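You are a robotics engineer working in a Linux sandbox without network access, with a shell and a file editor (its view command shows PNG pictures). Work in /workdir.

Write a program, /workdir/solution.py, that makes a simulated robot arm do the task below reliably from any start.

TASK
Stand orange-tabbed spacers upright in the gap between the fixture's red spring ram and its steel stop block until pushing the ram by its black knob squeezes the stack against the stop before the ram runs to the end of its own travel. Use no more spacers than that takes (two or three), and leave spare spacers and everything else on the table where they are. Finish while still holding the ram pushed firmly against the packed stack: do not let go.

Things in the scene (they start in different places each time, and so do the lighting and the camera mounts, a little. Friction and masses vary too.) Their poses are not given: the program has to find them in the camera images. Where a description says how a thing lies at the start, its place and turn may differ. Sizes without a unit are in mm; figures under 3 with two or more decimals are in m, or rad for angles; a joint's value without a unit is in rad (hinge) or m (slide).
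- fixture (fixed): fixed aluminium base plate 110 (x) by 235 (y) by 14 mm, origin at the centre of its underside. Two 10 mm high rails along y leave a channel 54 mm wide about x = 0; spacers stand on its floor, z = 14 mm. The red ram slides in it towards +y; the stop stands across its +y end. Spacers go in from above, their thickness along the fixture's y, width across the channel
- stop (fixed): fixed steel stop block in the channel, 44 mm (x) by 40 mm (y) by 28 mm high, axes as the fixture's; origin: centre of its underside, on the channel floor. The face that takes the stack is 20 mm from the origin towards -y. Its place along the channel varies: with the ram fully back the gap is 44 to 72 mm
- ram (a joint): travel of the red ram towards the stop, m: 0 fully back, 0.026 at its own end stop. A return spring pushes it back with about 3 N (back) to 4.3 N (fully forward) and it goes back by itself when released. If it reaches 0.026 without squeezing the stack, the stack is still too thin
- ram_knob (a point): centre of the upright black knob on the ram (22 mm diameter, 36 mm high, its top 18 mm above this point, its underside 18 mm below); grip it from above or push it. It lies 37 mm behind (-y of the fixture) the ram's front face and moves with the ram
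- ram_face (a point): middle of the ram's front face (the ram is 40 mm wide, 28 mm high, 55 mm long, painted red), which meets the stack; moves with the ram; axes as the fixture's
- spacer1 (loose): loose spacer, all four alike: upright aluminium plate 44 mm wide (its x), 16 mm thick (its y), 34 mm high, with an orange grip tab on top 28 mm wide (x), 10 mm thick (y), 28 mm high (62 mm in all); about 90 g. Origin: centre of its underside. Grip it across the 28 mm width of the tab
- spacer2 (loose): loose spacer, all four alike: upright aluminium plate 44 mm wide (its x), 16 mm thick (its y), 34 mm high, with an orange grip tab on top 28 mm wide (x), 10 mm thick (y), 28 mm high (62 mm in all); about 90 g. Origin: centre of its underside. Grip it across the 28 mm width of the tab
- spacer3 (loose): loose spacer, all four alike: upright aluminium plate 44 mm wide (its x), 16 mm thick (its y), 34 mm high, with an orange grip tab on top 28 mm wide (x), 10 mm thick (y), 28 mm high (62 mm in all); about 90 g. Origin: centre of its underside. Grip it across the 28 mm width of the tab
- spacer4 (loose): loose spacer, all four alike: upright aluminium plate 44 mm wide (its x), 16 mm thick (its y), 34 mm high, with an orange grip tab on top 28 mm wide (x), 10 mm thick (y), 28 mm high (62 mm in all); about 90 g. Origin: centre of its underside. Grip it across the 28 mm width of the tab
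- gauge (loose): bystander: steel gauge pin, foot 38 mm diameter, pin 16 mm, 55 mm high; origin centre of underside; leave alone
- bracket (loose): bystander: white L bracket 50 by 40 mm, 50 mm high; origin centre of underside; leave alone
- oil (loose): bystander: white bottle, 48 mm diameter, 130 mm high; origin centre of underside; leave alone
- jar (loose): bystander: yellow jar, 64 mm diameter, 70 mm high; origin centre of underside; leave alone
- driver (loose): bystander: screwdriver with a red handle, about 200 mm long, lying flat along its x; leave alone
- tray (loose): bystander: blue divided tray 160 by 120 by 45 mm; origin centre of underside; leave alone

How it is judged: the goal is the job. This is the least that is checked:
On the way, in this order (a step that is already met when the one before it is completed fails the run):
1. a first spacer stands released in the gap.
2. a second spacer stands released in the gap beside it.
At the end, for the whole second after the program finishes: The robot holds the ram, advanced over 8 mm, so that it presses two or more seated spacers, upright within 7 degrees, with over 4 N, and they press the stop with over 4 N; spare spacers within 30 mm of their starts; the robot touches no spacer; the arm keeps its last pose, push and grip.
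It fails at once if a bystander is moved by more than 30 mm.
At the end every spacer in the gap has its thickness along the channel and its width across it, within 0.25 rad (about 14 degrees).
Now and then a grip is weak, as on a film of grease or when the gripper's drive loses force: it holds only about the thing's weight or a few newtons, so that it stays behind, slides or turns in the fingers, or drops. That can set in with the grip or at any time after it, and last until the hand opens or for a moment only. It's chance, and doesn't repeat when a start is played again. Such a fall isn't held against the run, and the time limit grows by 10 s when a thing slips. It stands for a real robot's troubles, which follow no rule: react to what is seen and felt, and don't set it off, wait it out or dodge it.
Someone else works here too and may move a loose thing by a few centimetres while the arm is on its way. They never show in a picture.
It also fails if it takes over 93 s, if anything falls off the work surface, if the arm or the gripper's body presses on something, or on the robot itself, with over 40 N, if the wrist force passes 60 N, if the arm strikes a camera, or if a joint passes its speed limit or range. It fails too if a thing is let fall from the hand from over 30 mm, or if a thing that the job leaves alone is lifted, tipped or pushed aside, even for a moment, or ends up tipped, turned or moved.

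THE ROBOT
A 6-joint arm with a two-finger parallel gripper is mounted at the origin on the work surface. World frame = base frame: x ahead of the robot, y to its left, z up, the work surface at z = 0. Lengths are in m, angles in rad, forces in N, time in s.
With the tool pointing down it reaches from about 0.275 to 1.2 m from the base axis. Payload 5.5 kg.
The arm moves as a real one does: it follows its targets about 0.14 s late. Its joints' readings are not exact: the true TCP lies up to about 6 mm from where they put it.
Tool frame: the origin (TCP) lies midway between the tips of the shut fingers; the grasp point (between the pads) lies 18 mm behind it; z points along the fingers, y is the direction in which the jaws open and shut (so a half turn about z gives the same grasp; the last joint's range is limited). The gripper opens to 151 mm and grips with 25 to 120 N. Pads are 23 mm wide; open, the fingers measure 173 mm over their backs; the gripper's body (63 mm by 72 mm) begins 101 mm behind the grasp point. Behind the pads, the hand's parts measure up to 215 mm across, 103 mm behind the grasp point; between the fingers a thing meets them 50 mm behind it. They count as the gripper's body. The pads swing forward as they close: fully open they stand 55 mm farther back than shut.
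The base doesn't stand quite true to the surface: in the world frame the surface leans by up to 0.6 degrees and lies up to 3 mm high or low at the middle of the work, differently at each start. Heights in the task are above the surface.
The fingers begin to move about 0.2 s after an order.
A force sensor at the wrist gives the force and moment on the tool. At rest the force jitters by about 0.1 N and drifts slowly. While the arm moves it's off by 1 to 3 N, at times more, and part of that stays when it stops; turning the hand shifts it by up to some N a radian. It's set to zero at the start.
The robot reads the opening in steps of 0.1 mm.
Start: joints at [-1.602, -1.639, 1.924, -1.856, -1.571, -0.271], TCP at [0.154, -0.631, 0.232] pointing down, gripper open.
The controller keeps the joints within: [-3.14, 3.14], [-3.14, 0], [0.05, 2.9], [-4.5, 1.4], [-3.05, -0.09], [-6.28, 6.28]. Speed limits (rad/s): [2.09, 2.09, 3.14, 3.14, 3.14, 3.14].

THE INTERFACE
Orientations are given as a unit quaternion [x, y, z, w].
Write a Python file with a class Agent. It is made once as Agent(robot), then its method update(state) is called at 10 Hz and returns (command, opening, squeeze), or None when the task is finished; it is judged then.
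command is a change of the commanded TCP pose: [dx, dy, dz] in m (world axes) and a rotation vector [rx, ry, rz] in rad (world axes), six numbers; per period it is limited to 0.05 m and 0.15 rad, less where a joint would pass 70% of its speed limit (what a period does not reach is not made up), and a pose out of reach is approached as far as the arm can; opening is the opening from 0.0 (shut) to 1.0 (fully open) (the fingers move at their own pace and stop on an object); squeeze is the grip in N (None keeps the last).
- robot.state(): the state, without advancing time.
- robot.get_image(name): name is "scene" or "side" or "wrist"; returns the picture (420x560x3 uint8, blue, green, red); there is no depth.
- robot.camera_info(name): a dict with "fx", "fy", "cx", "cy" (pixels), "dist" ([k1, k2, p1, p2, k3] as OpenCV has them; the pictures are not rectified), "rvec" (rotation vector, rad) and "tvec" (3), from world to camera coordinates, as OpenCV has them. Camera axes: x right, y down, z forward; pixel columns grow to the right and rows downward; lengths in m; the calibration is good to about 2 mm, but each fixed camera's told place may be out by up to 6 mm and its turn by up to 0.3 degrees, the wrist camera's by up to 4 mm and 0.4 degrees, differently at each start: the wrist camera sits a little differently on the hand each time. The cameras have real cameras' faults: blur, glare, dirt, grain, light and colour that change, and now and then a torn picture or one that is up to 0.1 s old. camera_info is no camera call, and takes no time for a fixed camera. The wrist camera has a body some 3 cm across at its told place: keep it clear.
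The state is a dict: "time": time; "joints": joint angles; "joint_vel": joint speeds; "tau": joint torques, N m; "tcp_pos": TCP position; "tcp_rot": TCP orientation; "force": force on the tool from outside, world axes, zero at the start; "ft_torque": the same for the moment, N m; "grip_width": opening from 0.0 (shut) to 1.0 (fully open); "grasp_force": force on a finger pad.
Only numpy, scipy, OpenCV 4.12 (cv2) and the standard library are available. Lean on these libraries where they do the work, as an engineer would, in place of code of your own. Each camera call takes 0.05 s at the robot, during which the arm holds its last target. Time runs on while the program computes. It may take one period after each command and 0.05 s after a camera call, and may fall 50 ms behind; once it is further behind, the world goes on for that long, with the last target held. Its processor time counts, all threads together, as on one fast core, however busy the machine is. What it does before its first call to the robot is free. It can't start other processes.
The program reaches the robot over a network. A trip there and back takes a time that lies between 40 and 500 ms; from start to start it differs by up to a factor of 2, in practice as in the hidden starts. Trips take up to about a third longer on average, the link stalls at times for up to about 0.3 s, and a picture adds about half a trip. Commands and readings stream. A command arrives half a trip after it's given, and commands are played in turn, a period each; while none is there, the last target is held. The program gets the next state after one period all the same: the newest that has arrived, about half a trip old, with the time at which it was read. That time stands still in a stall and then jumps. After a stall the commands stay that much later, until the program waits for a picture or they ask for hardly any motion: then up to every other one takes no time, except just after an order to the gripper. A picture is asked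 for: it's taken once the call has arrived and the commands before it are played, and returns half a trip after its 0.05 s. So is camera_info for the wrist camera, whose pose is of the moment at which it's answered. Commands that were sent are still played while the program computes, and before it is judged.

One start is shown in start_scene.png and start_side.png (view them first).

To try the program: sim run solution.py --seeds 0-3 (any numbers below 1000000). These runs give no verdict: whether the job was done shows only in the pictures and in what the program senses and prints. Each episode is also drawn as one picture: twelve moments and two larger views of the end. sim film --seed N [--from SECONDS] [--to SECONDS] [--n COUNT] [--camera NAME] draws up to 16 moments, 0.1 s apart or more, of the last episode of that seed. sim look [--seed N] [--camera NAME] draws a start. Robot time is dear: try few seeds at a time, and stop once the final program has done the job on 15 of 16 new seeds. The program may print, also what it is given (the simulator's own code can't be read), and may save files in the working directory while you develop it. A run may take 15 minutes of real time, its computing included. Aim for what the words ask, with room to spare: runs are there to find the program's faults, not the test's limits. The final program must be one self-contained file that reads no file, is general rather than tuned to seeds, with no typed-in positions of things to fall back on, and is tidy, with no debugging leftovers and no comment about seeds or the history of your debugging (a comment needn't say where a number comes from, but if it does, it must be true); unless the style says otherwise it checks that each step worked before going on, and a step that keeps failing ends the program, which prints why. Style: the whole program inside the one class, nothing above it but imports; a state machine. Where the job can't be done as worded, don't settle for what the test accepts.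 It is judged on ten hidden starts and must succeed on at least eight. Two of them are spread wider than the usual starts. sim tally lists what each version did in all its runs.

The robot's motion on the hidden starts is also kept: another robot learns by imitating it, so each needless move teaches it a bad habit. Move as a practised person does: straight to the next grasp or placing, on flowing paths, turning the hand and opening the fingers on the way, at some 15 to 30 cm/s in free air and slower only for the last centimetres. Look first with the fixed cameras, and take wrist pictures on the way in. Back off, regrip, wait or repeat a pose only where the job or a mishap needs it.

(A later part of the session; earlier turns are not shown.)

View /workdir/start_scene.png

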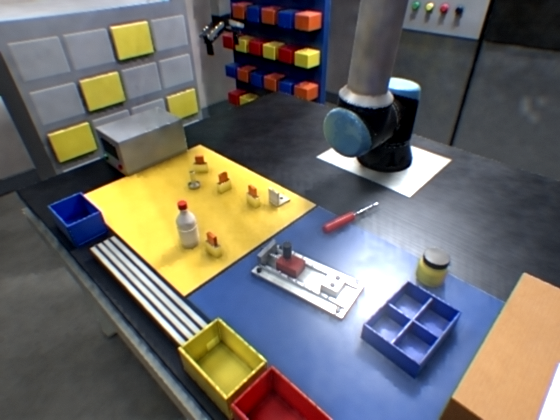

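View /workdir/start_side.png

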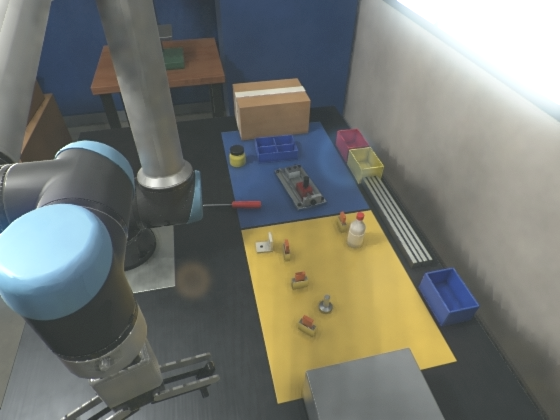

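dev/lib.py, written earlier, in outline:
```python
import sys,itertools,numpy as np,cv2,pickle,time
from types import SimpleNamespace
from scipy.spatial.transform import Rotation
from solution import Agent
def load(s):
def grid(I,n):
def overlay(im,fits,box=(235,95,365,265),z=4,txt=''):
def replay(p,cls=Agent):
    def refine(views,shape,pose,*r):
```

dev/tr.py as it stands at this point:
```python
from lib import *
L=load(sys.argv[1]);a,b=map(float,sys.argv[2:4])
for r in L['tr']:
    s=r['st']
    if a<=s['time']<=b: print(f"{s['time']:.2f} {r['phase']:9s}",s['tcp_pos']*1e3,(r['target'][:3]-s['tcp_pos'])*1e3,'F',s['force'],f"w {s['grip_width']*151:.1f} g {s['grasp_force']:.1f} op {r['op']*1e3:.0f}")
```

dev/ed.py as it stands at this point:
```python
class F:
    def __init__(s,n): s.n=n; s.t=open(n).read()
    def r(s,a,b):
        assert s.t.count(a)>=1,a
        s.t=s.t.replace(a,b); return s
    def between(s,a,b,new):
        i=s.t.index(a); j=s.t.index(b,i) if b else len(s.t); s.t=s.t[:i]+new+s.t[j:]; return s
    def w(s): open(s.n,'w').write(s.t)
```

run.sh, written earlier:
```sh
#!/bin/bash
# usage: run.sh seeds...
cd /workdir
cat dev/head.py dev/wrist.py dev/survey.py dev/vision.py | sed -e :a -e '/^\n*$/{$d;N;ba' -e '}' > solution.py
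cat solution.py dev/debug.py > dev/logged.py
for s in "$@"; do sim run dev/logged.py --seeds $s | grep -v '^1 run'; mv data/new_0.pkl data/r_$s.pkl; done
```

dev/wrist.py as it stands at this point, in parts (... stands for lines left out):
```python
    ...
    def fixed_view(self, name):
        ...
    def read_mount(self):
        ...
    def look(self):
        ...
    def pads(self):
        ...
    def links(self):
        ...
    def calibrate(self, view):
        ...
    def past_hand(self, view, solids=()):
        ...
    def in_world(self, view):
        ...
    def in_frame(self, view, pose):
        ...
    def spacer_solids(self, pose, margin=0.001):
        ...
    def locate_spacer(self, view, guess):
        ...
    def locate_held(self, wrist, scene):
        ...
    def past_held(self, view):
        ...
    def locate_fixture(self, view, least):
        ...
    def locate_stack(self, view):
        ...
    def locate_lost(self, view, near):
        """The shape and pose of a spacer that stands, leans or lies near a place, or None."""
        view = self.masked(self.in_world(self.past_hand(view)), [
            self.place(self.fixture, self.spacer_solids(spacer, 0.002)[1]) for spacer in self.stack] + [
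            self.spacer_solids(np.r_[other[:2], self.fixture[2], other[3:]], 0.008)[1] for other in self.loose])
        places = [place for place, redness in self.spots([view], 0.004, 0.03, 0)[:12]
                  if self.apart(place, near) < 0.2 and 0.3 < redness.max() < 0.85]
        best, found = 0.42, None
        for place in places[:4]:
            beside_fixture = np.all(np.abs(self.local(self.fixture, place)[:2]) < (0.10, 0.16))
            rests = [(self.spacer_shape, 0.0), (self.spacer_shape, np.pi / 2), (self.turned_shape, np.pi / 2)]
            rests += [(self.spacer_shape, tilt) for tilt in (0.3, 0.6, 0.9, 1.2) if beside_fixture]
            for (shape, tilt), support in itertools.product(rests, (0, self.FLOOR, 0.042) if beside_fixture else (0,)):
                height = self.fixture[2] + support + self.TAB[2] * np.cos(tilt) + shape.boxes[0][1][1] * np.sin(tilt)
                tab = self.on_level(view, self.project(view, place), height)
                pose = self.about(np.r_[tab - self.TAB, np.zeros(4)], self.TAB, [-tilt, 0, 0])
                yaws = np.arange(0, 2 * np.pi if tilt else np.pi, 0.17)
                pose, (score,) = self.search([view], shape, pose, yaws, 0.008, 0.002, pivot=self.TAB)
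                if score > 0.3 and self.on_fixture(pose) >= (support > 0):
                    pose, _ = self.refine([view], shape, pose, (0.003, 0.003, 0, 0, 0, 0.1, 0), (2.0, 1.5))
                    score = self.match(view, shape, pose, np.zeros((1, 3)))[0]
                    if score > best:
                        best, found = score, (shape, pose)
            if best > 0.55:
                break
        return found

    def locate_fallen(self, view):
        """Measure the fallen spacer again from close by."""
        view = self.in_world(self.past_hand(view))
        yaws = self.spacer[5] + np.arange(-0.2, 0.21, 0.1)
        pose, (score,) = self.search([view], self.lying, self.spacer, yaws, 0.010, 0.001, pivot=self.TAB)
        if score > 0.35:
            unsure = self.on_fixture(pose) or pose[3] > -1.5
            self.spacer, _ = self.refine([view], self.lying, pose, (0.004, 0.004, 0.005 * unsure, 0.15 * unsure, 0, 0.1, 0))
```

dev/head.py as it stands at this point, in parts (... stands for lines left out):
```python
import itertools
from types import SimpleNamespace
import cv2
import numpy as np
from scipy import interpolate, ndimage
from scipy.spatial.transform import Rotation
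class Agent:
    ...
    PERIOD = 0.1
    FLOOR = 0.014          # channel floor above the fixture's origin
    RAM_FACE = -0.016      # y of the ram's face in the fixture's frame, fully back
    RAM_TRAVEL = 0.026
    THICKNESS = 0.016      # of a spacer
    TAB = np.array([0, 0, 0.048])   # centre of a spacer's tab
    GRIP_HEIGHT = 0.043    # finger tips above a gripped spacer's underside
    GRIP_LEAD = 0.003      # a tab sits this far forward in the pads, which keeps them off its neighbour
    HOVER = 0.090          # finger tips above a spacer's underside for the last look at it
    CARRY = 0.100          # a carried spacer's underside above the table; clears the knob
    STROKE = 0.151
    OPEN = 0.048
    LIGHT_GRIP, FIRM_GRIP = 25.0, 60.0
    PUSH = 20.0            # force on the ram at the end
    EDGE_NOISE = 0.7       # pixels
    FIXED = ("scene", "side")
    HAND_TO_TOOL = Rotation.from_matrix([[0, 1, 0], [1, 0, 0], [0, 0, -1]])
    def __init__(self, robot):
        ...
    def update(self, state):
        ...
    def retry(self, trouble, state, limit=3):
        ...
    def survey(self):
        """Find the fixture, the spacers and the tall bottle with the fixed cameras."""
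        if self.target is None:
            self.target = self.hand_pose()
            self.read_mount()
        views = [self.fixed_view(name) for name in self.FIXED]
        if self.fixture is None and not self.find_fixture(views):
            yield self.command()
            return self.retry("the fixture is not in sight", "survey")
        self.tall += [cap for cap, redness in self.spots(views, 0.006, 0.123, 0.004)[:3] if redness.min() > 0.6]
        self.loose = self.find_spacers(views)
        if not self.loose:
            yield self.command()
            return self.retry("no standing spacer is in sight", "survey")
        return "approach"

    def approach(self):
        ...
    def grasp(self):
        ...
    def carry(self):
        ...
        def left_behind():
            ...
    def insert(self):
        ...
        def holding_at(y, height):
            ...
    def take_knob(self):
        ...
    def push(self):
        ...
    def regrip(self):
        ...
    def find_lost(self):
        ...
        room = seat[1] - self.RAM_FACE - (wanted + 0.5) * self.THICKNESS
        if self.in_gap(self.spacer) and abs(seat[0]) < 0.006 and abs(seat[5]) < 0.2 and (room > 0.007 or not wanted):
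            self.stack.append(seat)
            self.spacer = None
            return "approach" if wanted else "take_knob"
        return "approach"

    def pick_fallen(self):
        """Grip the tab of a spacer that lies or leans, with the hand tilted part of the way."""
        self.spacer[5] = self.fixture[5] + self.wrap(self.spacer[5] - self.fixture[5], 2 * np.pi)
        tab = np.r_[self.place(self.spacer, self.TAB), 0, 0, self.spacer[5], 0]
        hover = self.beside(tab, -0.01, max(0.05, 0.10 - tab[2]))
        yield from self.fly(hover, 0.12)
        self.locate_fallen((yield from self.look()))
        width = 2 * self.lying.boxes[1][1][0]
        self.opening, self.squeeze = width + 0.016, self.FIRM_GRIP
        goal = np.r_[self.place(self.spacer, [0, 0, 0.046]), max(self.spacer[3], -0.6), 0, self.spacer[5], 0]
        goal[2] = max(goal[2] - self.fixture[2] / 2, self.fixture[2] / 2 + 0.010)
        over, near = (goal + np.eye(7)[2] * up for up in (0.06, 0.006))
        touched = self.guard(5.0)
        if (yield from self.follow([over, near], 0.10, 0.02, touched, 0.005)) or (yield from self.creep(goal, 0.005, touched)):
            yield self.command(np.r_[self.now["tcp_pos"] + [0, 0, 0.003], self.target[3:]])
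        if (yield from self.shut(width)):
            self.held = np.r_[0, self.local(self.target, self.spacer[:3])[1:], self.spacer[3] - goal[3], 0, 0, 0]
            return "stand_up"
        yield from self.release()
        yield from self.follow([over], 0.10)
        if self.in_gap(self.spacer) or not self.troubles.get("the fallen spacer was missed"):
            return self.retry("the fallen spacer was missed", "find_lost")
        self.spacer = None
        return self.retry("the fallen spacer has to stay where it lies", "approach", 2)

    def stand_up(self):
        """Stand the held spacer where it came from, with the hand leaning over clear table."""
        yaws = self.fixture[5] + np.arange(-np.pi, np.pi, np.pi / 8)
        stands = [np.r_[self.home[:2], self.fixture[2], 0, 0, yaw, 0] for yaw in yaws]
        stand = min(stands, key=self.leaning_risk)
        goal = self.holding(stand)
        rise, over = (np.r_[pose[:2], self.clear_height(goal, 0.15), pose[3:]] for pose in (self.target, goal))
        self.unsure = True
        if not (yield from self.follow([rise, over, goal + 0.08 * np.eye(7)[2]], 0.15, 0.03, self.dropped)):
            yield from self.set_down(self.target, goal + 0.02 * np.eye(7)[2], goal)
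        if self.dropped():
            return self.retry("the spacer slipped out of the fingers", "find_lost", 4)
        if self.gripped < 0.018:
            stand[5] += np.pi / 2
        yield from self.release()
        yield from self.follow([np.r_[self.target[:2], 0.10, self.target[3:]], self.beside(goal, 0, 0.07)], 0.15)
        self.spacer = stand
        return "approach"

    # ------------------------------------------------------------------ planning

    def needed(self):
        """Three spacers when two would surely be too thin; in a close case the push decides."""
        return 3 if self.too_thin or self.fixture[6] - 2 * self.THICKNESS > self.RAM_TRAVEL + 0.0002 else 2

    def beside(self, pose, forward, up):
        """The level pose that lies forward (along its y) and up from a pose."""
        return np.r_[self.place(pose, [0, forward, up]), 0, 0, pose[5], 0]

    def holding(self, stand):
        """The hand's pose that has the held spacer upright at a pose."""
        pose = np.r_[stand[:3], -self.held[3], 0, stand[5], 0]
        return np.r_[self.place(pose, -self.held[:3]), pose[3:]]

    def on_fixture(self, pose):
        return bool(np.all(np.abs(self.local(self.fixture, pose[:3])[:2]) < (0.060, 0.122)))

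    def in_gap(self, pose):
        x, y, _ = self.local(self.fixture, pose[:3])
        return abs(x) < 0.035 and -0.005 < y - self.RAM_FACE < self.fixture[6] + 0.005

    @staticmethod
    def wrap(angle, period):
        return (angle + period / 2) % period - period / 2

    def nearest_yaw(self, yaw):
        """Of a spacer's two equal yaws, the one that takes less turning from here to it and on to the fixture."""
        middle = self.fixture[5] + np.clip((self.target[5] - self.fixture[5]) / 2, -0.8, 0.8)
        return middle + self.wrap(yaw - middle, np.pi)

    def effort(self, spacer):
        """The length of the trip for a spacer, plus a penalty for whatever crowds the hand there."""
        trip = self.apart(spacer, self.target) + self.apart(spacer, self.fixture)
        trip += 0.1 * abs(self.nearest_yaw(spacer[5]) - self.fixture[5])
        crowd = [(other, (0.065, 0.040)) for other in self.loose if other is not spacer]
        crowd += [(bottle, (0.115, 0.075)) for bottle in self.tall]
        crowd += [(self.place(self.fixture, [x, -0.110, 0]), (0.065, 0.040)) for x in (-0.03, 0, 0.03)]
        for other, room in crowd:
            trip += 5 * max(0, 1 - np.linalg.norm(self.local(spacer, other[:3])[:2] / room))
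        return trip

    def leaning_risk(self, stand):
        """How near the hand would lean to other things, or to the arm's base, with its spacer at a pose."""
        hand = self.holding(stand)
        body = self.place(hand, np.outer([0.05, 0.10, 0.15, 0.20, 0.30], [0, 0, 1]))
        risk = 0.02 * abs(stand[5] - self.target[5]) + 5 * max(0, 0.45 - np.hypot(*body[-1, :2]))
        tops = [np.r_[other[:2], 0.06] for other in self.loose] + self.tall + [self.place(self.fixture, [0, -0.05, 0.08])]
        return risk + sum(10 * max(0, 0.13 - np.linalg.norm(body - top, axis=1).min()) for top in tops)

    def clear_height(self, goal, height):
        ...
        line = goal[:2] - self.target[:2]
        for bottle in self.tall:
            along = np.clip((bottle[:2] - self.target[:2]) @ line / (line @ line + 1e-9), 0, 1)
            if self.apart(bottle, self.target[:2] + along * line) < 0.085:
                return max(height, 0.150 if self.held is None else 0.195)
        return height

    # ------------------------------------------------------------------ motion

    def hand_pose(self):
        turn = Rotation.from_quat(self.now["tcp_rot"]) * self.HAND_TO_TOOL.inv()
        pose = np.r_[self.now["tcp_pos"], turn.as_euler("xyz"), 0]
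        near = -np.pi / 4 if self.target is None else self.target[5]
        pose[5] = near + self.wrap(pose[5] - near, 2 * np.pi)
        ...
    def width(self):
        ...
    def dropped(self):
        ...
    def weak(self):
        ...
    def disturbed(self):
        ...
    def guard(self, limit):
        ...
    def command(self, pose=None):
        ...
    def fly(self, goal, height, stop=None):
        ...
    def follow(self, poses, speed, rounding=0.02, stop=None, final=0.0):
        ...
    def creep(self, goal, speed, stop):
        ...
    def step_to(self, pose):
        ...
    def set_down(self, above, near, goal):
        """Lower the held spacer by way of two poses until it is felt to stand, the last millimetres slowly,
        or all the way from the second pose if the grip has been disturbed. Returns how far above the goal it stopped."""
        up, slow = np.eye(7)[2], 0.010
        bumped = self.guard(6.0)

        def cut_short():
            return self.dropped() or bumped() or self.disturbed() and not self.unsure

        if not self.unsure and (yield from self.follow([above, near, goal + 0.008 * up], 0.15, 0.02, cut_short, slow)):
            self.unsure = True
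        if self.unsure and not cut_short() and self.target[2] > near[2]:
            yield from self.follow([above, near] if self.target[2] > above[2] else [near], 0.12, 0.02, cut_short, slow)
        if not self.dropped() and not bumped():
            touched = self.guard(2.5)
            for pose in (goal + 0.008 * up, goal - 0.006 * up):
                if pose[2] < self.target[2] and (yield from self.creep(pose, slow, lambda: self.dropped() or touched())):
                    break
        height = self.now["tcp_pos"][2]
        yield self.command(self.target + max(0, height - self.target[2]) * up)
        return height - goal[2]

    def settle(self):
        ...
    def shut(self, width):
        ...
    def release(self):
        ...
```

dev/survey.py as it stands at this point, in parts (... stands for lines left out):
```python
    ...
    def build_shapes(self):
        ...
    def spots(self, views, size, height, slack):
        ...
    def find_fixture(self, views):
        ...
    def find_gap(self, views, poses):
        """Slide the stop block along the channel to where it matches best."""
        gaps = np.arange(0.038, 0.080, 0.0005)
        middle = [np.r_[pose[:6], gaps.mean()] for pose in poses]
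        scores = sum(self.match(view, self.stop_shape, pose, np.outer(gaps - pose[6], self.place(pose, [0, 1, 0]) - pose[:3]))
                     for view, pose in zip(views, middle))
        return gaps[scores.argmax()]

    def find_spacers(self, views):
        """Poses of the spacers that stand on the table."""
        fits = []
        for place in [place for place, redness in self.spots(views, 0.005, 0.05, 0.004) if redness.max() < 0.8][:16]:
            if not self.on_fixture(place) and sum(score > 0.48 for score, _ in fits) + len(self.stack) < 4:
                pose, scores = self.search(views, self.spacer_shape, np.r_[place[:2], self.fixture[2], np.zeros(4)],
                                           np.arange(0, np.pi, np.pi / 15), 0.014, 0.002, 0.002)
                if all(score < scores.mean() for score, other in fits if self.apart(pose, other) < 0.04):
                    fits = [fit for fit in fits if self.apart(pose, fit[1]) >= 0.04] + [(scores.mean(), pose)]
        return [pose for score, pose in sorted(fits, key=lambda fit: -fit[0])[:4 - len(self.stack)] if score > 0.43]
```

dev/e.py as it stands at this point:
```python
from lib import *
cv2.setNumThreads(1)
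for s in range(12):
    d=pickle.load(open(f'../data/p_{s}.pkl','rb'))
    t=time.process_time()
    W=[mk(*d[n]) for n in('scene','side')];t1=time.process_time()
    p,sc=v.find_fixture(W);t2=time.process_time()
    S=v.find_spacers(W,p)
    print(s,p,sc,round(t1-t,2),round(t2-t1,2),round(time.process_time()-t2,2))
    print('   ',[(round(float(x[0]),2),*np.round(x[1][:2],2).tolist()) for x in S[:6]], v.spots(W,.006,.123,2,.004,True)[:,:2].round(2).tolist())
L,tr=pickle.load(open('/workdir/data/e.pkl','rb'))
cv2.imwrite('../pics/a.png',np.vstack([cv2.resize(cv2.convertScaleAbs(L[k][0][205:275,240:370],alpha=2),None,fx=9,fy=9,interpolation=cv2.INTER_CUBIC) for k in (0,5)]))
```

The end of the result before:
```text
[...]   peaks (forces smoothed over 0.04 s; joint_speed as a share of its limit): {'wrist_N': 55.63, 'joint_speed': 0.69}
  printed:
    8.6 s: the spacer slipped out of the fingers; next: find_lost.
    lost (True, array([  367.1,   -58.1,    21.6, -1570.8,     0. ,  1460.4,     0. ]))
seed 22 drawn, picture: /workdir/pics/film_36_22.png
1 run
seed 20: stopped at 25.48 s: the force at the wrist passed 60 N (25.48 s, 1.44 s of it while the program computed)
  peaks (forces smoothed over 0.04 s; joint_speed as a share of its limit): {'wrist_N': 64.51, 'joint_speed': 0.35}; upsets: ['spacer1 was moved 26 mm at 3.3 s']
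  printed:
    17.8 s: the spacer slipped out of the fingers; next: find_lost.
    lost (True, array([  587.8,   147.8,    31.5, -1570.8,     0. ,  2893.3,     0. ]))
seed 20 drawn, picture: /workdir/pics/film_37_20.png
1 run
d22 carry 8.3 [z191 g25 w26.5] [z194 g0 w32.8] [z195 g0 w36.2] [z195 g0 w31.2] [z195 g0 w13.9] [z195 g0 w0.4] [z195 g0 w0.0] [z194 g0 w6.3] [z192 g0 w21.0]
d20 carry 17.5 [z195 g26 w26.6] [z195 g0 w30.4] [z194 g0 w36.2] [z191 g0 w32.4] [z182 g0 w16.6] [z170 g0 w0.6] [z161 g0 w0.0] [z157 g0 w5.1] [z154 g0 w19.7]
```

```bash
cd /workdir/dev; python3 - <<'E'
from lib import *
I=[]
for sd in('d22','d20'):
    L=load(sd);print(np.array(L['pics'][-1]['agent']['tall'])*1e3)
    for k,p in enumerate(L['pics']):
        if p['phase'] in('find_lost','pick_fallen'):
            F=[f for f in L['fits'] if f['pic']==k and f['name']!='pads']
            sp=p['agent']['spacer'];print(k,[(f['name'][:4],(f['pose'][:6]*1e3).round().tolist(),round(f['share'],2)) for f in F])
            I.append(overlay(p['im'],F[-1:],(200,90,400,290),4,f'{sd} {k}'))
cv2.imwrite('../pics/a.png',grid(I,2))
E
python3 tr.py d22 11 14|cut -c1-130; python3 tr.py d20 23.5 26; cd ..; sim film --seed 22 --from 8 --to 13.5 --n 12 --camera side
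```

View /workdir/pics/a.png

View /workdir/pics/film_36_22.png

```text
[[ 732. -200.  123.]
 [ 480.   52.  123.]
 [ 864.  316.  123.]]
3 [('spac', [327.0, -47.0, -0.0, 0.0, 0.0, 2992.0], np.float64(0.32)), ('spac', [318.0, -7.0, 8.0, -1571.0, 0.0, 3088.0], np.float64(0.12)), ('turn', [367.0, -58.0, 22.0, -1571.0, 0.0, 1460.0], np.float64(0.56))]
4 [('turn', [369.0, -57.0, 22.0, -1571.0, 0.0, 1480.0], np.float64(0.81))]
[[ 704. -132.  123.]
 [ 868.  304.  123.]]
6 [('spac', [577.0, 104.0, -4.0, 0.0, 0.0, 1240.0], np.float64(0.32)), ('spac', [578.0, 108.0, 10.0, 0.0, 0.0, 1225.0], np.float64(0.33)), ('spac', [581.0, 117.0, 38.0, 0.0, 0.0, 1224.0], np.float64(0.34)), ('spac', [597.0, 134.0, 4.0, -1571.0, 0.0, 2768.0], np.float64(0.41)), ('spac', [599.0, 136.0, 18.0, -1571.0, 0.0, 2694.0], np.float64(0.4)), ('spac', [602.0, 142.0, 46.0, -1571.0, 0.0, 2675.0], np.float64(0.39)), ('turn', [586.0, 143.0, 17.0, -1571.0, 0.0, 2900.0], np.float64(0.43)), ('turn', [588.0, 148.0, 31.0, -1571.0, 0.0, 2893.0], np.float64(0.52)), ('turn', [596.0, 152.0, 59.0, -1571.0, 0.0, 2750.0], np.float64(0.34)), ('spac', [563.0, 109.0, -2.0, -300.0, 0.0, 4418.0], np.float64(0.26)), ('spac', [564.0, 112.0, 12.0, -300.0, 0.0, 4438.0], np.float64(0.24)), ('spac', [570.0, 120.0, 40.0, -300.0, 0.0, 4368.0], np.float64(0.27))]
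7 [('turn', [585.0, 156.0, 30.0, -1497.0, 0.0, 2976.0], np.float64(0.43))]
11.02 pick_fallen [403.4 -69.7 120.1] [-26.9   5.8  -0.1] F [-0.1  0.7 -0.4] w 48.0 g 0.0 op 48
11.12 pick_fallen [393.3 -67.6 120.1] [-26.4   5.7  -0.1] F [0.5 0.4 0.1] w 48.0 g 0.0 op 48
11.22 pick_fallen [384.7 -65.7 120.1] [-27.1   5.8  -0.1] F [0.4 0.5 0.1] w 48.0 g 0.0 op 48
11.32 pick_fallen [375.2 -63.7 120.1] [-25.8   5.6  -0.1] F [-0.4  0.2 -0. ] w 48.0 g 0.0 op 48
11.42 pick_fallen [365.7 -61.7 120.1] [-23.3   5.   -0.7] F [0.4 0.4 0.3] w 48.0 g 0.0 op 48
11.53 pick_fallen [356.1 -59.7 120.1] [-19.3   4.2  -2.9] F [ 0.1  0.1 -0.7] w 48.0 g 0.0 op 48
11.62 pick_fallen [348.3 -58.  119.8] [-15.7   3.4  -6.6] F [-0.7  0.5  0. ] w 48.0 g 0.0 op 48
11.72 pick_fallen [341.7 -56.6 118.7] [-11.6   2.5 -11.3] F [-0.1  0.1  0.4] w 48.0 g 0.0 op 48
11.82 pick_fallen [336.4 -55.5 116. ] [ -7.    1.6 -13.9] F [0.4 0.3 0.7] w 48.0 g 0.0 op 48
11.93 pick_fallen [332.6 -54.7 111.6] [ -3.3   0.8 -11.6] F [-0.4  0.5  0.6] w 48.0 g 0.0 op 48
12.03 pick_fallen [330.5 -54.2 106.3] [-1.2  0.3 -6.3] F [-0.3  0.3 -0.2] w 48.0 g 0.0 op 48
12.12 pick_fallen [329.6 -53.9 102.3] [-0.3  0.  -2.3] F [ 0.   0.2 -0.3] w 48.0 g 0.0 op 48
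12.22 pick_fallen [329.3 -53.8 100.5] [-0.1 -0.  -0.8] F [-0.1  0.3 -0.2] w 48.0 g 0.0 op 26
12.44 pick_fallen [329.3 -53.9 100. ] [-0.3  0.  -0.9] F [-0.   0.3  0.1] w 48.0 g 0.0 op 26
12.54 pick_fallen [329.3 -53.9 100. ] [-0.7  0.2 -2. ] F [0.1 0.3 0. ] w 48.0 g 0.0 op 26
12.64 pick_fallen [329.2 -53.9  99.6] [-1.   0.2 -3. ] F [0.8 0.1 0.1] w 40.3 g 0.0 op 26
12.74 pick_fallen [328.8 -53.7  98.9] [-1.1  0.2 -3.6] F [0.4 0.2 0.3] w 26.1 g 0.0 op 26
12.83 pick_fallen [328.4 -53.5  98. ] [-1.1  0.1 -4.1] F [0.2 0.1 0.3] w 25.6 g 0.0 op 26
12.93 pick_fallen [327.8 -53.3  96.8] [-0.9  0.  -4.3] F [0.1 0.2 0.1] w 25.6 g 0.0 op 26
13.04 pick_fallen [327.1 -53.1  95.5] [-0.7 -0.1 -4.3] F [-0.   0.1 -0.2] w 25.6 g 0.0 op 26
13.14 pick_fallen [326.4 -52.8  94.2] [-0.5 -0.2 -4.4] F [-0.2 -0.  -0.4] w 25.6 g 0.0 op 26
13.24 pick_fallen [325.6 -52.5  92.9] [-0.2 -0.4 -4.5] F [ 0.4 -0.2  0. ] w 25.6 g 0.0 op 26
13.34 pick_fallen [324.6 -52.2  91.8] [ 0.4 -0.7 -4.7] F [-0.6  0.7  0.1] w 25.6 g 0.0 op 26
13.43 pick_fallen [323.3 -52.1  90.7] [ 1.3 -0.7 -4.9] F [-0.6 -0.1  0.2] w 25.6 g 0.0 op 26
23.58 pick_fallen [578.5 110.8 100. ] [-0.1  0.1 -0.3] F [ 0.4 -0.1 -0. ] w 48.0 g 0.0 op 26
23.58 pick_fallen [578.5 110.8 100. ] [-0.1  0.1 -0.3] F [ 0.4 -0.1 -0. ] w 48.0 g 0.0 op 26
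23.86 pick_fallen [578.5 110.9 100. ] [-0.2  0.  -0.5] F [ 0.5 -0.1 -0.3] w 40.3 g 0.0 op 26
23.95 pick_fallen [578.5 111.   99.9] [-0.3 -0.  -0.8] F [ 0.6  0.4 -0.2] w 26.5 g 0.0 op 26
24.05 pick_fallen [578.4 111.   99.8] [-0.3  0.  -1. ] F [ 0.5 -0.4 -0.3] w 25.6 g 0.0 op 26
24.15 pick_fallen [578.4 111.   99.7] [-0.4 -0.  -1.3] F [ 0.9  0.8 -0.1] w 25.6 g 0.0 op 26
24.25 pick_fallen [578.3 111.1  99.4] [-0.4 -0.1 -1.3] F [ 0.6  0.4 -0.1] w 25.6 g 0.0 op 26
24.35 pick_fallen [578.1 111.1  99. ] [-0.3 -0.1 -1.3] F [ 0.5  0.2 -0.1] w 25.6 g 0.0 op 26
24.46 pick_fallen [577.9 111.   98.6] [-0.3  0.  -1.2] F [ 0.6  0.3 -0. ] w 25.6 g 0.0 op 26
24.56 pick_fallen [577.8 111.   98.2] [-0.2  0.  -1.2] F [ 0.1  0.1 -0.1] w 25.6 g 0.0 op 26
24.65 pick_fallen [577.7 111.   97.9] [-0.2  0.  -1.2] F [ 0.3  0.3 -0.2] w 25.6 g 0.0 op 26
24.76 pick_fallen [577.5 111.1  97.5] [-0.2  0.  -1.2] F [0.3 0.1 0.2] w 25.6 g 0.0 op 26
24.85 pick_fallen [577.4 111.1  97.1] [-0.2  0.  -1.2] F [ 0.3 -0.1 -0.1] w 25.6 g 0.0 op 26
24.96 pick_fallen [577.3 111.1  96.8] [-0.2 -0.  -2.5] F [-0.2 -0.2  0.3] w 25.6 g 0.0 op 26
25.05 pick_fallen [577.2 111.1  96.4] [-0.2 -0.  -8.1] F [-0.1  0.   0.2] w 25.6 g 0.0 op 26
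25.15 pick_fallen [577.1 111.2  96.1] [ -0.1  -0.  -17. ] F [0.4 0.  0.1] w 25.6 g 0.0 op 26
25.26 pick_fallen [577.  111.2  95.4] [ -0.   -0.1 -26.2] F [ 0.4 -0.2  0.5] w 25.6 g 0.0 op 26
25.36 pick_fallen [577.  111.1  93.2] [ -0.1   0.  -33.8] F [ 0.4 -0.6  0.6] w 25.6 g 0.0 op 26
25.46 pick_fallen [578.2 111.   88.9] [0. 0. 3.] F [-20.3  -0.8  67. ] w 25.6 g 33.4 op 26
picture: /workdir/pics/part_1_22.png
```

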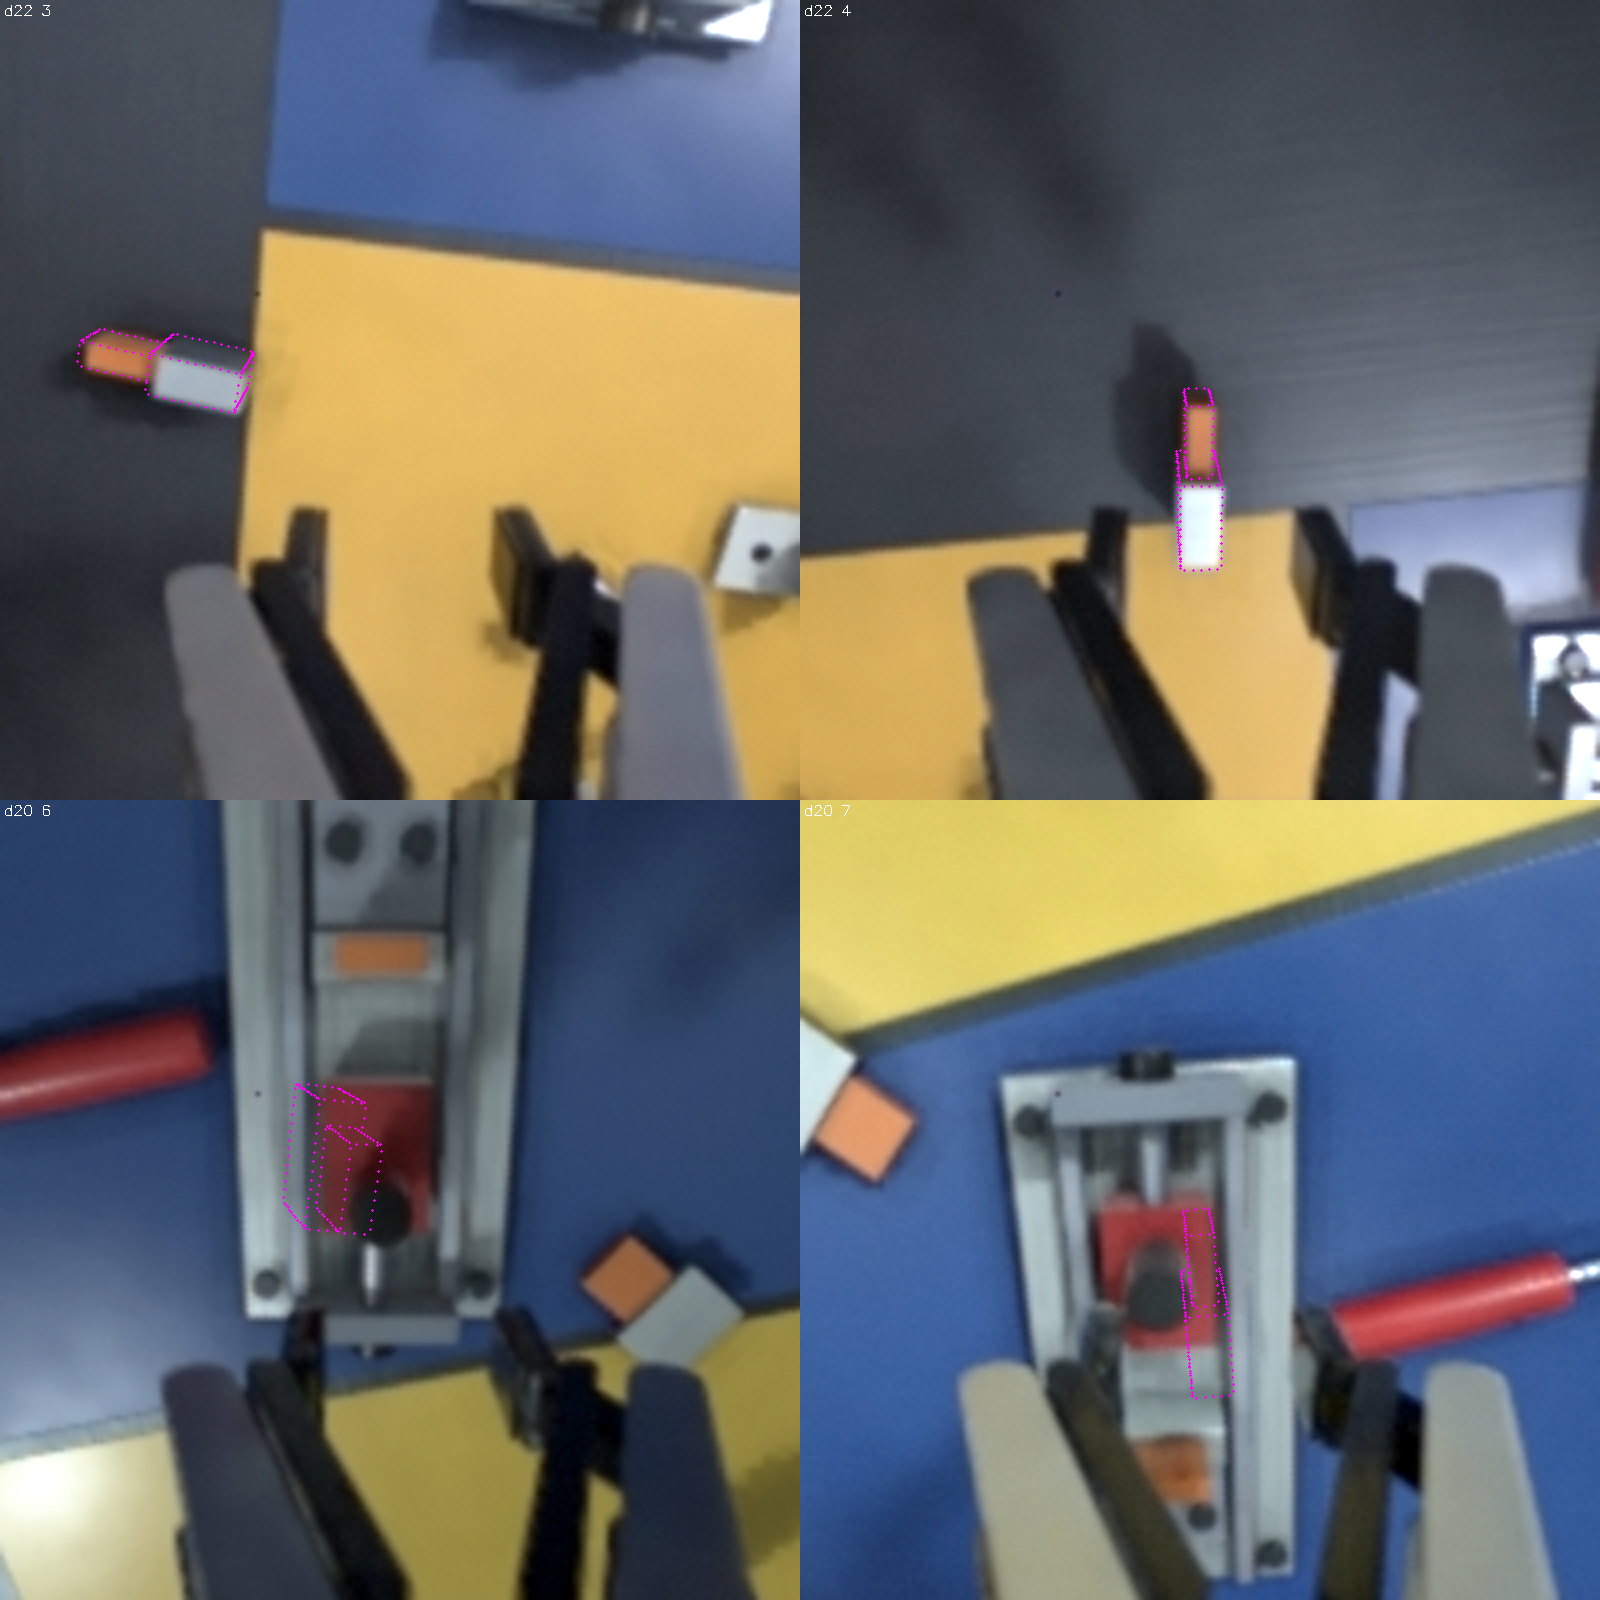

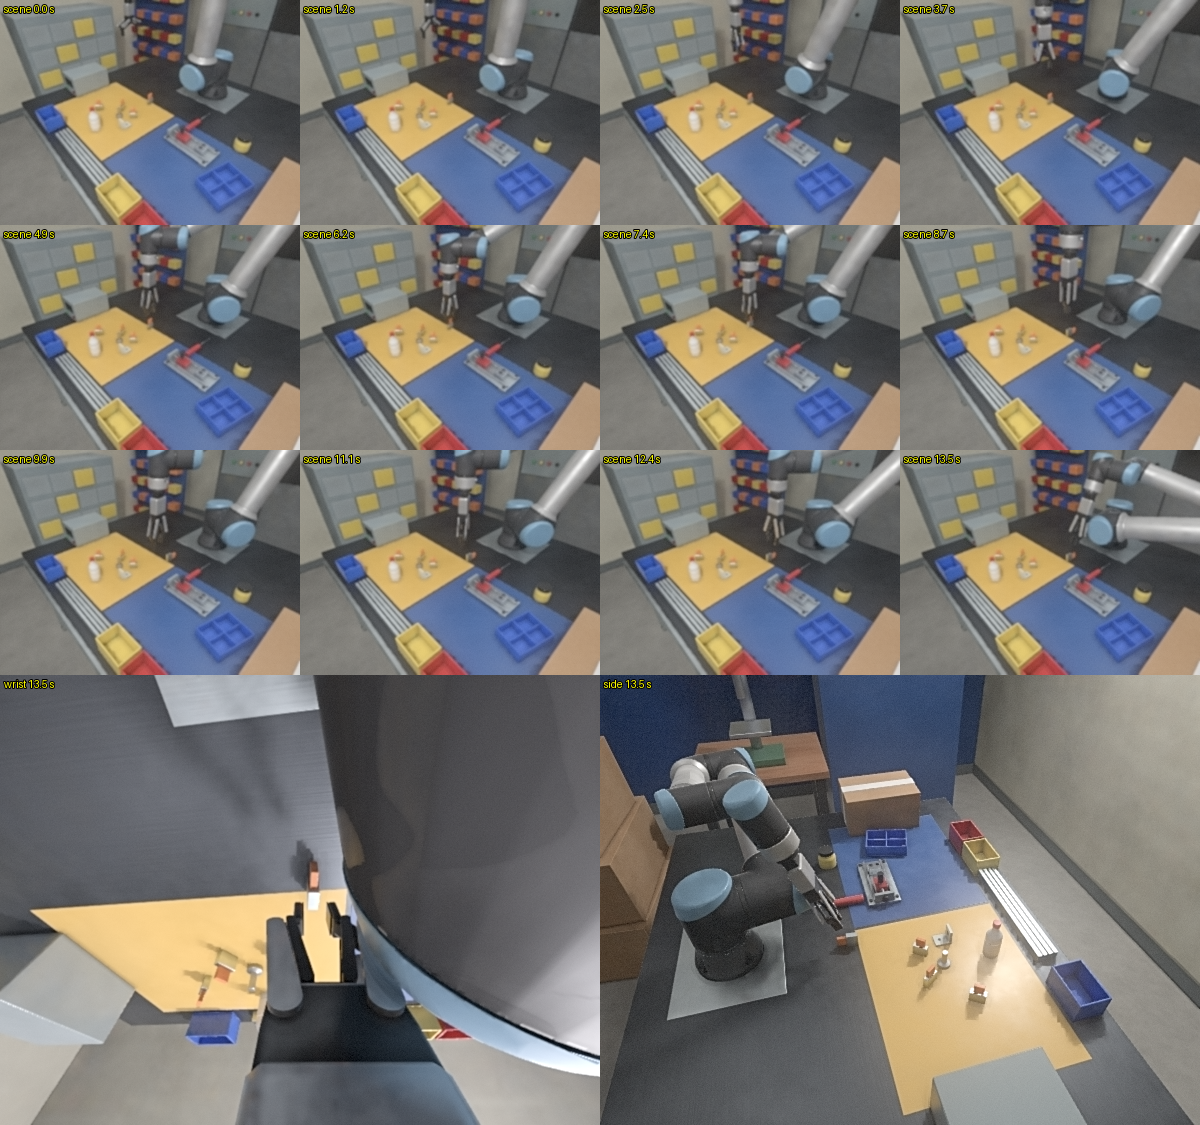

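```bash
cd /workdir/dev; python3 - <<'E'
from ed import F
f=F('wrist.py')
f.between('        places = [place for place, redness in self.spots([view], 0.004, 0.03','    def locate_fallen','''        places = [place for place, redness in self.spots([view], 0.004, 0.03, 0)[:12]
                  if self.apart(place, near) < 0.2 and 0.3 < redness.max() < 0.78]
        best, found = 0.52, None
        for place in places[:5]:
            close = self.on_fixture(place, 0.04)
            rests = [(self.spacer_shape, 0.0), (self.spacer_shape, np.pi / 2), (self.turned_shape, np.pi / 2)]
            rests += [(self.spacer_shape, tilt) for tilt in (0.3, 0.6, 0.9, 1.2) if close]
            for (shape, tilt), support in itertools.product(rests, (0, self.FLOOR, 0.042) if close else (0,)):
                height = self.fixture[2] + support + self.TAB[2] * np.cos(tilt) + shape.boxes[0][1][1] * np.sin(tilt)
                tab = self.on_level(view, self.project(view, place), height)
                pose = self.about(np.r_[tab - self.TAB, np.zeros(4)], self.TAB, [-tilt, 0, 0])
                yaws = np.arange(0, 2 * np.pi if tilt else np.pi, 0.17)
                pose, (score,) = self.search([view], shape, pose, yaws, 0.010, 0.002, pivot=self.TAB)
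                plate = self.place(pose, self.TAB / 3)
                if score > 0.3 and self.on_fixture(plate, 0.03 if support else -0.02) == (support > 0):
                    pose, share = self.refine([view], shape, pose, (0.003, 0.003, 0, 0, 0, 0.1, 0), (2.0, 1.5, 1.5))
                    merit = 0.6 * share + 0.4 * self.match(view, shape, pose, np.zeros((1, 3)))[0]
                    if merit > best:
                        best, found = merit, (shape, pose)
            if best > 0.62:
                break
        return found

''')
f.between('    def locate_fallen',None,'''    def locate_fallen(self, view):
        """Measure the fallen spacer again from close by, and tell whether it was made out."""
        view = self.in_world(self.past_hand(view))
        yaws = self.spacer[5] + np.arange(-0.2, 0.21, 0.1)
        pose, (score,) = self.search([view], self.lying, self.spacer, yaws, 0.010, 0.001, pivot=self.TAB)
        propped = self.on_fixture(pose, 0.03)
        self.spacer, share = self.refine([view], self.lying, pose, (0.004, 0.004, 0.005 * propped, 0.15 * propped, 0, 0.1, 0))
        return score > 0.35 and share > 0.5

''')
f.w()
f=F('head.py')
f.between('    def pick_fallen','    # ------------------------------------------------------------------ planning','''    def pick_fallen(self):
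        """Grip the tab of a spacer that lies or leans, with the hand tilted part of the way if there is room."""
        self.spacer[5] = self.fixture[5] + self.wrap(self.spacer[5] - self.fixture[5], 2 * np.pi)
        tab = np.r_[self.place(self.spacer, self.TAB), 0, 0, self.spacer[5], 0]
        gripped = False
        if np.hypot(*tab[:2]) > 0.30:
            yield from self.fly(self.beside(tab, -0.03, max(0.05, 0.10 - tab[2])), 0.12)
            if self.locate_fallen((yield from self.look())):
                gripped = yield from self.grip_fallen()
        if gripped:
            return "stand_up"
        if self.in_gap(self.spacer) or "the fallen spacer was missed" not in self.troubles:
            return self.retry("the fallen spacer was missed", "find_lost")
        self.spacer = None
        return self.retry("the fallen spacer has to stay where it lies", "approach", 2)

    def grip_fallen(self):
        width = 2 * self.lying.boxes[1][1][0]
        self.opening, self.squeeze = width + 0.016, self.FIRM_GRIP
        goal = np.r_[self.place(self.spacer, [0, 0, 0.048]), max(self.spacer[3], -0.6), 0, self.spacer[5], 0]
        if self.leaning_risk(goal) > 0.2:
            goal[3] = 0
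        lowest = self.fixture[2] / 2 + 0.005 - 0.008 * goal[3]
        goal[2] = max(goal[2] - self.fixture[2] / 2 - 0.006 * (not goal[3]), lowest)
        over, near = self.raised(goal, 0.08), self.raised(goal, 0.04 if self.on_fixture(goal, 0.04) else 0.012)
        touched = self.guard(4.0)
        if (yield from self.follow([over, near], 0.12, 0.02, touched, 0.006)) or (yield from self.creep(goal, 0.006, touched)):
            yield self.command(np.r_[self.now["tcp_pos"] + [0, 0, 0.003], self.target[3:]])
        if (yield from self.shut(width)):
            self.held = np.r_[0, self.local(self.target, self.spacer[:3])[1:], self.spacer[3] - goal[3], 0, 0, 0]
            return True
        yield from self.release()
        yield from self.follow([over], 0.12)
        return False

    def stand_up(self):
        """Stand the held spacer where it came from, with the hand leaning over clear table.
        If that takes more tilt than the hand has, lay it there turned so that it can be gripped at a tilt."""
        lay = abs(self.held[3]) > 1.15
        stands = [np.r_[self.home[:2], self.fixture[2], 0, 0, self.fixture[5] + turn, 0] for turn in np.pi / 8 * np.arange(-8, 8)]
        stand = min(stands, key=lambda pose: 0.02 * abs(pose[5] - self.target[5]) + self.leaning_risk(
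            np.r_[pose[:3], -0.6, pose[4:]] if lay else self.holding(pose)))
        if lay:
            stand = self.beside(stand, -0.031, self.lying.boxes[0][1][1])
            stand[3] = -np.pi / 2
        goal = self.holding(stand)
        rise, over = (np.r_[pose[:2], self.clear_height(goal, 0.15), 0, 0, pose[5:]] for pose in (self.target, goal))
        rise[3], self.unsure = self.target[3], True
        if not (yield from self.follow([rise, over, self.raised(goal, 0.08)], 0.2, 0.03, self.dropped)):
            yield from self.set_down(self.target, self.raised(goal, 0.016), goal)
        if self.dropped():
            return self.retry("the spacer slipped out of the fingers", "find_lost", 4)
        if not lay and self.gripped < 0.018:
            stand[5] += np.pi / 2
        yield from self.release()
        yield from self.follow([np.r_[self.target[:2], 0.10, self.target[3:]], np.r_[goal[:2], 0.11, 0, goal[4:]]], 0.15)
        self.spacer = stand
        return "pick_fallen" if lay else "approach"

''')
f.between('    def holding(','    def in_gap','''    @staticmethod
    def raised(pose, height):
        return pose + np.array([0, 0, height, 0, 0, 0, 0])

    def holding(self, stand):
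        """The hand's pose that has the held spacer at a pose."""
        pose = np.r_[stand[:3], stand[3] - self.held[3], 0, stand[5], 0]
        return np.r_[self.place(pose, -self.held[:3]), pose[3:]]

    def on_fixture(self, pose, margin=0.005):
        return bool(np.all(np.abs(self.local(self.fixture, pose[:3])[:2]) < np.add((0.055, 0.1175), margin)))

''')
f.between('    def leaning_risk','    # ------------------------------------------------------------------ motion','''    def leaning_risk(self, hand):
        """How near a tilted hand comes to other things, and its wrist to the arm's base."""
        body = self.place(hand, np.outer([0.05, 0.10, 0.15, 0.20, 0.30], [0, 0, 1]))
        tops = [np.r_[other[:2], 0.06] for other in self.loose] + self.tall + [self.place(self.fixture, [0, -0.05, 0.08])]
        risk = sum(10 * max(0, 0.12 - np.linalg.norm(body - top, axis=1).min()) for top in tops)
        return risk + 20 * max(0, 0.40 - np.hypot(*body[-1, :2]))

    def clear_height(self, goal, height):
        """The given height for the straight way to a goal, or more if that passes something tall."""
        line = goal[:2] - self.target[:2]
        for bottle in self.tall:
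            along = (bottle[:2] - self.target[:2]) @ line / (line @ line + 1e-9)
            if 0 < along < 1 and self.apart(bottle, self.target[:2] + along * line) < 0.075:
                return max(height, 0.150 if self.held is None else 0.195)
        return height

''')
f.r('''        up, slow = np.eye(7)[2], 0.010
''','''        slow, just_above = 0.010, self.raised(goal, 0.008)
''').r("goal + 0.008 * up","just_above").r("goal - 0.006 * up","self.raised(goal, -0.006)").r("self.target + max(0, height - self.target[2]) * up","self.raised(self.target, max(0, height - self.target[2]))")
f.r('''        self.tall += [cap for cap, redness in self.spots(views, 0.006, 0.123, 0.004)[:3] if redness.min() > 0.6]
''','''        self.tall = self.tall or self.find_caps(views)
''')
f.w()
f=F('survey.py').r('    def find_spacers','''    def find_caps(self, views):
        """Where the bottle's red cap may be. Places that only line up with the ram do not count."""
        ram = self.place(self.fixture, [0, self.RAM_FACE - 0.0275, 0.035])
        return [place for place, redness in self.spots(views, 0.006, 0.123, 0.004)[:3] if redness.min() > 0.6
                and all(self.apart(self.on_level(view, self.project(view, place), ram[2]), ram) > 0.05 for view in views)]

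    def find_spacers''').w()
f=F('wrist.py').r("swung - slides","swung - slides") if 0 else None
E
./run.sh; cat > k.py <<'E'
from lib import *
import glob
for sd,k in(('d22',3),('d20',6),('d20',7),('2',5)):
    p=load(sd)['pics'][k] if sd!='2' else None
    if not p: continue
    a,w=replay(p);w.eye=w.eye+a.mount.shift;t=time.time();r=a.locate_lost(w,a.hand_pose());print(sd,r and (r[0] is a.turned_shape,r[1]*1e3),time.time()-t,[round(float(f['share']),2) for f in a.fits])
for s in list(range(12))+[20,21,22,23]:
    if s<12: d=pickle.load(open(f'../data/p_{s}.pkl','rb'))
    else: d={p['name']:(p['im'],p['info']) for p in load(s)['pics'][:2]}
    a=Agent(SimpleNamespace(camera_info=lambda n:d[n][1],get_image=lambda n:d[n][0]));W=[a.fixed_view(n) for n in a.FIXED]
    a.find_fixture(W);print(s,(np.array(a.find_caps(W))[:,:2]*1e3).round().tolist(),len(a.find_spacers(W)))
E
python3 k.py
```

```text
d22 (True, array([  369.9,   -58.1,    21.6, -1570.8,     0. ,  1469.5,     0. ])) 0.1469728946685791 [0.29, 0.19, 0.75]
d20 (False, array([  718. ,    -8.8,     3.6, -1570.8,     0. ,   670.2,     0. ])) 2.1968209743499756 [0.32, 0.44, 0.34, 0.35, 0.28, 0.32, 0.38, 0.38, 0.37, 0.69, 0.68, 0.56, 0.41, 0.35, 0.2, 0.17, 0.36, 0.27, 0.35, 0.6]
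d20 (False, array([  719.9,    -3.9,     3.6, -1570.8,     0. ,   646.5,     0. ])) 0.9504799842834473 [0.25, 0.73, 0.29, 0.23, 0.23, 0.25, 0.22, 0.27, 0.25, 0.4, 0.53]
0 [[784.0, -24.0], [864.0, 312.0]] 4
1 [[800.0, -176.0], [868.0, 312.0]] 4
2 [[780.0, -100.0], [868.0, 320.0]] 4
3 [[732.0, -136.0], [868.0, 312.0]] 4
4 [[780.0, -180.0], [868.0, 320.0]] 4
5 [[724.0, -112.0], [868.0, 316.0]] 3
6 [[752.0, -116.0], [872.0, 316.0]] 4
7 [[716.0, -108.0], [468.0, -64.0], [864.0, 316.0]] 4
8 [[724.0, -92.0], [872.0, 308.0]] 4
9 [[740.0, -212.0], [864.0, 320.0]] 3
10 [[780.0, -188.0], [872.0, 320.0]] 4
11 [[788.0, -88.0], [864.0, 316.0]] 4
20 [[704.0, -132.0], [868.0, 304.0]] 4
21 [[864.0, 312.0]] 4
22 [[732.0, -200.0], [864.0, 316.0]] 4
23 [[732.0, -144.0], [860.0, 316.0]] 4
```

```bash
cd /workdir/dev; cat > k2.py <<'E'
from lib import *
np.set_printoptions(precision=2)
I=[]
for s in list(range(12))+[20,21,22,23]:
    if s<12: d=pickle.load(open(f'../data/p_{s}.pkl','rb'))
    else: d={p['name']:(p['im'],p['info']) for p in load(s)['pics'][:2]}
    a=Agent(SimpleNamespace(camera_info=lambda n:d[n][1],get_image=lambda n:d[n][0]));W=[a.fixed_view(n) for n in a.FIXED]
    a.find_fixture(W);o=[]
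    for pl,r in a.spots(W,.006,.123,.004)[:4]:
        pale=[]
        for n,w in zip(a.FIXED,W):
            im=cv2.undistort(d[n][0],w.matrix,d[n][1]['dist']).astype('f4');c=a.sample(im,a.project(w,pl-np.outer([.04,.055,.07,.085],[0,0,1]))[None])[0]
            pale.append(np.median(c.min(1)/(c.max(1)+1)))
        o.append(f"{(pl[:2]*1e3).round().tolist()} r{r} p{np.array(pale)}")
    print(s,*o)
    if s==21: cv2.imwrite('../pics/a.png',np.hstack([d[n][0] for n in a.FIXED]))
E
python3 k2.py
```

View /workdir/pics/a.png

```text
0 [784.0, -24.0] r[0.9 0.9] p[1.   0.76] [864.0, 312.0] r[0.92 0.92] p[0.   0.22] [636.0, -24.0] r[0.44 0.87] p[0.44 0.51] [588.0, -108.0] r[0.48 0.31] p[0.33 0.37]
1 [800.0, -176.0] r[0.85 0.89] p[0.88 0.97] [868.0, 312.0] r[0.9  0.93] p[0.   0.21] [528.0, -116.0] r[0.5  0.55] p[0.48 0.64] [472.0, 528.0] r[0.34 0.49] p[0.62 0.65]
2 [780.0, -100.0] r[0.85 0.89] p[1.   0.84] [868.0, 320.0] r[0.93 0.9 ] p[0.17 0.24] [528.0, -324.0] r[0.3  0.56] p[0.37 0.43] [452.0, 396.0] r[0.39 0.47] p[0.29 0.54]
3 [732.0, -136.0] r[0.88 0.72] p[1.  0.6] [868.0, 312.0] r[0.94 0.91] p[0.23 0.34] [624.0, -332.0] r[0.33 0.61] p[0.4  0.39] [232.0, -500.0] r[0.82 0.32] p[0.   0.69]
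4 [780.0, -180.0] r[0.85 0.86] p[0.93 0.88] [868.0, 320.0] r[0.86 0.92] p[0.   0.12] [556.0, 156.0] r[0.76 0.38] p[0.8 0.8] [208.0, -544.0] r[0.72 0.49] p[0.62 0.82]
5 [724.0, -112.0] r[0.87 0.88] p[0.98 0.89] [576.0, 56.0] r[0.46 0.89] p[0.37 0.67] [868.0, 316.0] r[0.93 0.93] p[0.   0.33] [484.0, 48.0] r[0.25 0.87] p[0.53 0.68]
6 [752.0, -116.0] r[0.86 0.82] p[0.85 0.8 ] [872.0, 316.0] r[0.89 0.84] p[0.   0.04] [496.0, 64.0] r[0.37 0.84] p[0.51 0.23] [504.0, -368.0] r[0.52 0.55] p[0.36 0.22]
7 [716.0, -108.0] r[0.9  0.83] p[0.99 0.78] [468.0, -64.0] r[0.63 0.91] p[0.34 0.55] [864.0, 316.0] r[0.93 0.92] p[0.09 0.34] [564.0, -40.0] r[0.61 0.89] p[0.38 0.62]
8 [724.0, -92.0] r[0.88 0.91] p[0.93 1.  ] [872.0, 308.0] r[0.9  0.93] p[0.   0.23] [876.0, 208.0] r[0.15 0.92] p[0.36 0.35] [724.0, 524.0] r[0.44 0.5 ] p[0.   0.56]
9 [740.0, -212.0] r[0.82 0.88] p[1.   0.84] [864.0, 320.0] r[0.92 0.86] p[0.   0.27] [516.0, 32.0] r[0.5  0.89] p[0.5  0.92] [872.0, 216.0] r[0.5 0.9] p[0.18 0.25]
10 [780.0, -188.0] r[0.8 0.9] p[0.96 0.87] [872.0, 320.0] r[0.9 0.9] p[0.   0.37] [580.0, -96.0] r[0.56 0.83] p[0.44 0.53] [696.0, -112.0] r[0.56 0.18] p[0.46 0.43]
11 [788.0, -88.0] r[0.87 0.89] p[0.95 0.99] [864.0, 316.0] r[0.86 0.91] p[0.   0.33] [488.0, -132.0] r[0.45 0.89] p[0.33 0.69] [452.0, -204.0] r[0.63 0.27] p[0.32 0.73]
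20 [704.0, -132.0] r[0.81 0.91] p[0.77 0.98] [576.0, 16.0] r[0.55 0.89] p[0.4  0.82] [868.0, 304.0] r[0.83 0.92] p[0.   0.21] [876.0, 212.0] r[0.35 0.91] p[0.09 0.28]
21 [744.0, -172.0] r[0.58 0.85] p[0.9  0.74] [864.0, 312.0] r[0.83 0.84] p[0.23 0.31] [496.0, 392.0] r[0.4  0.64] p[0.19 0.39] [508.0, -32.0] r[0.31 0.86] p[0.65 0.64]
22 [732.0, -200.0] r[0.84 0.74] p[1.   0.79] [480.0, 52.0] r[0.61 0.89] p[0.42 0.52] [864.0, 316.0] r[0.94 0.9 ] p[0.1  0.38] [880.0, 224.0] r[0.27 0.9 ] p[0.5  0.14]
23 [732.0, -144.0] r[0.8  0.88] p[0.79 0.74] [860.0, 316.0] r[0.85 0.92] p[0.   0.23] [876.0, 228.0] r[0.19 0.9 ] p[0.39 0.27] [608.0, -108.0] r[0.49 0.17] p[0.3  0.54]
```

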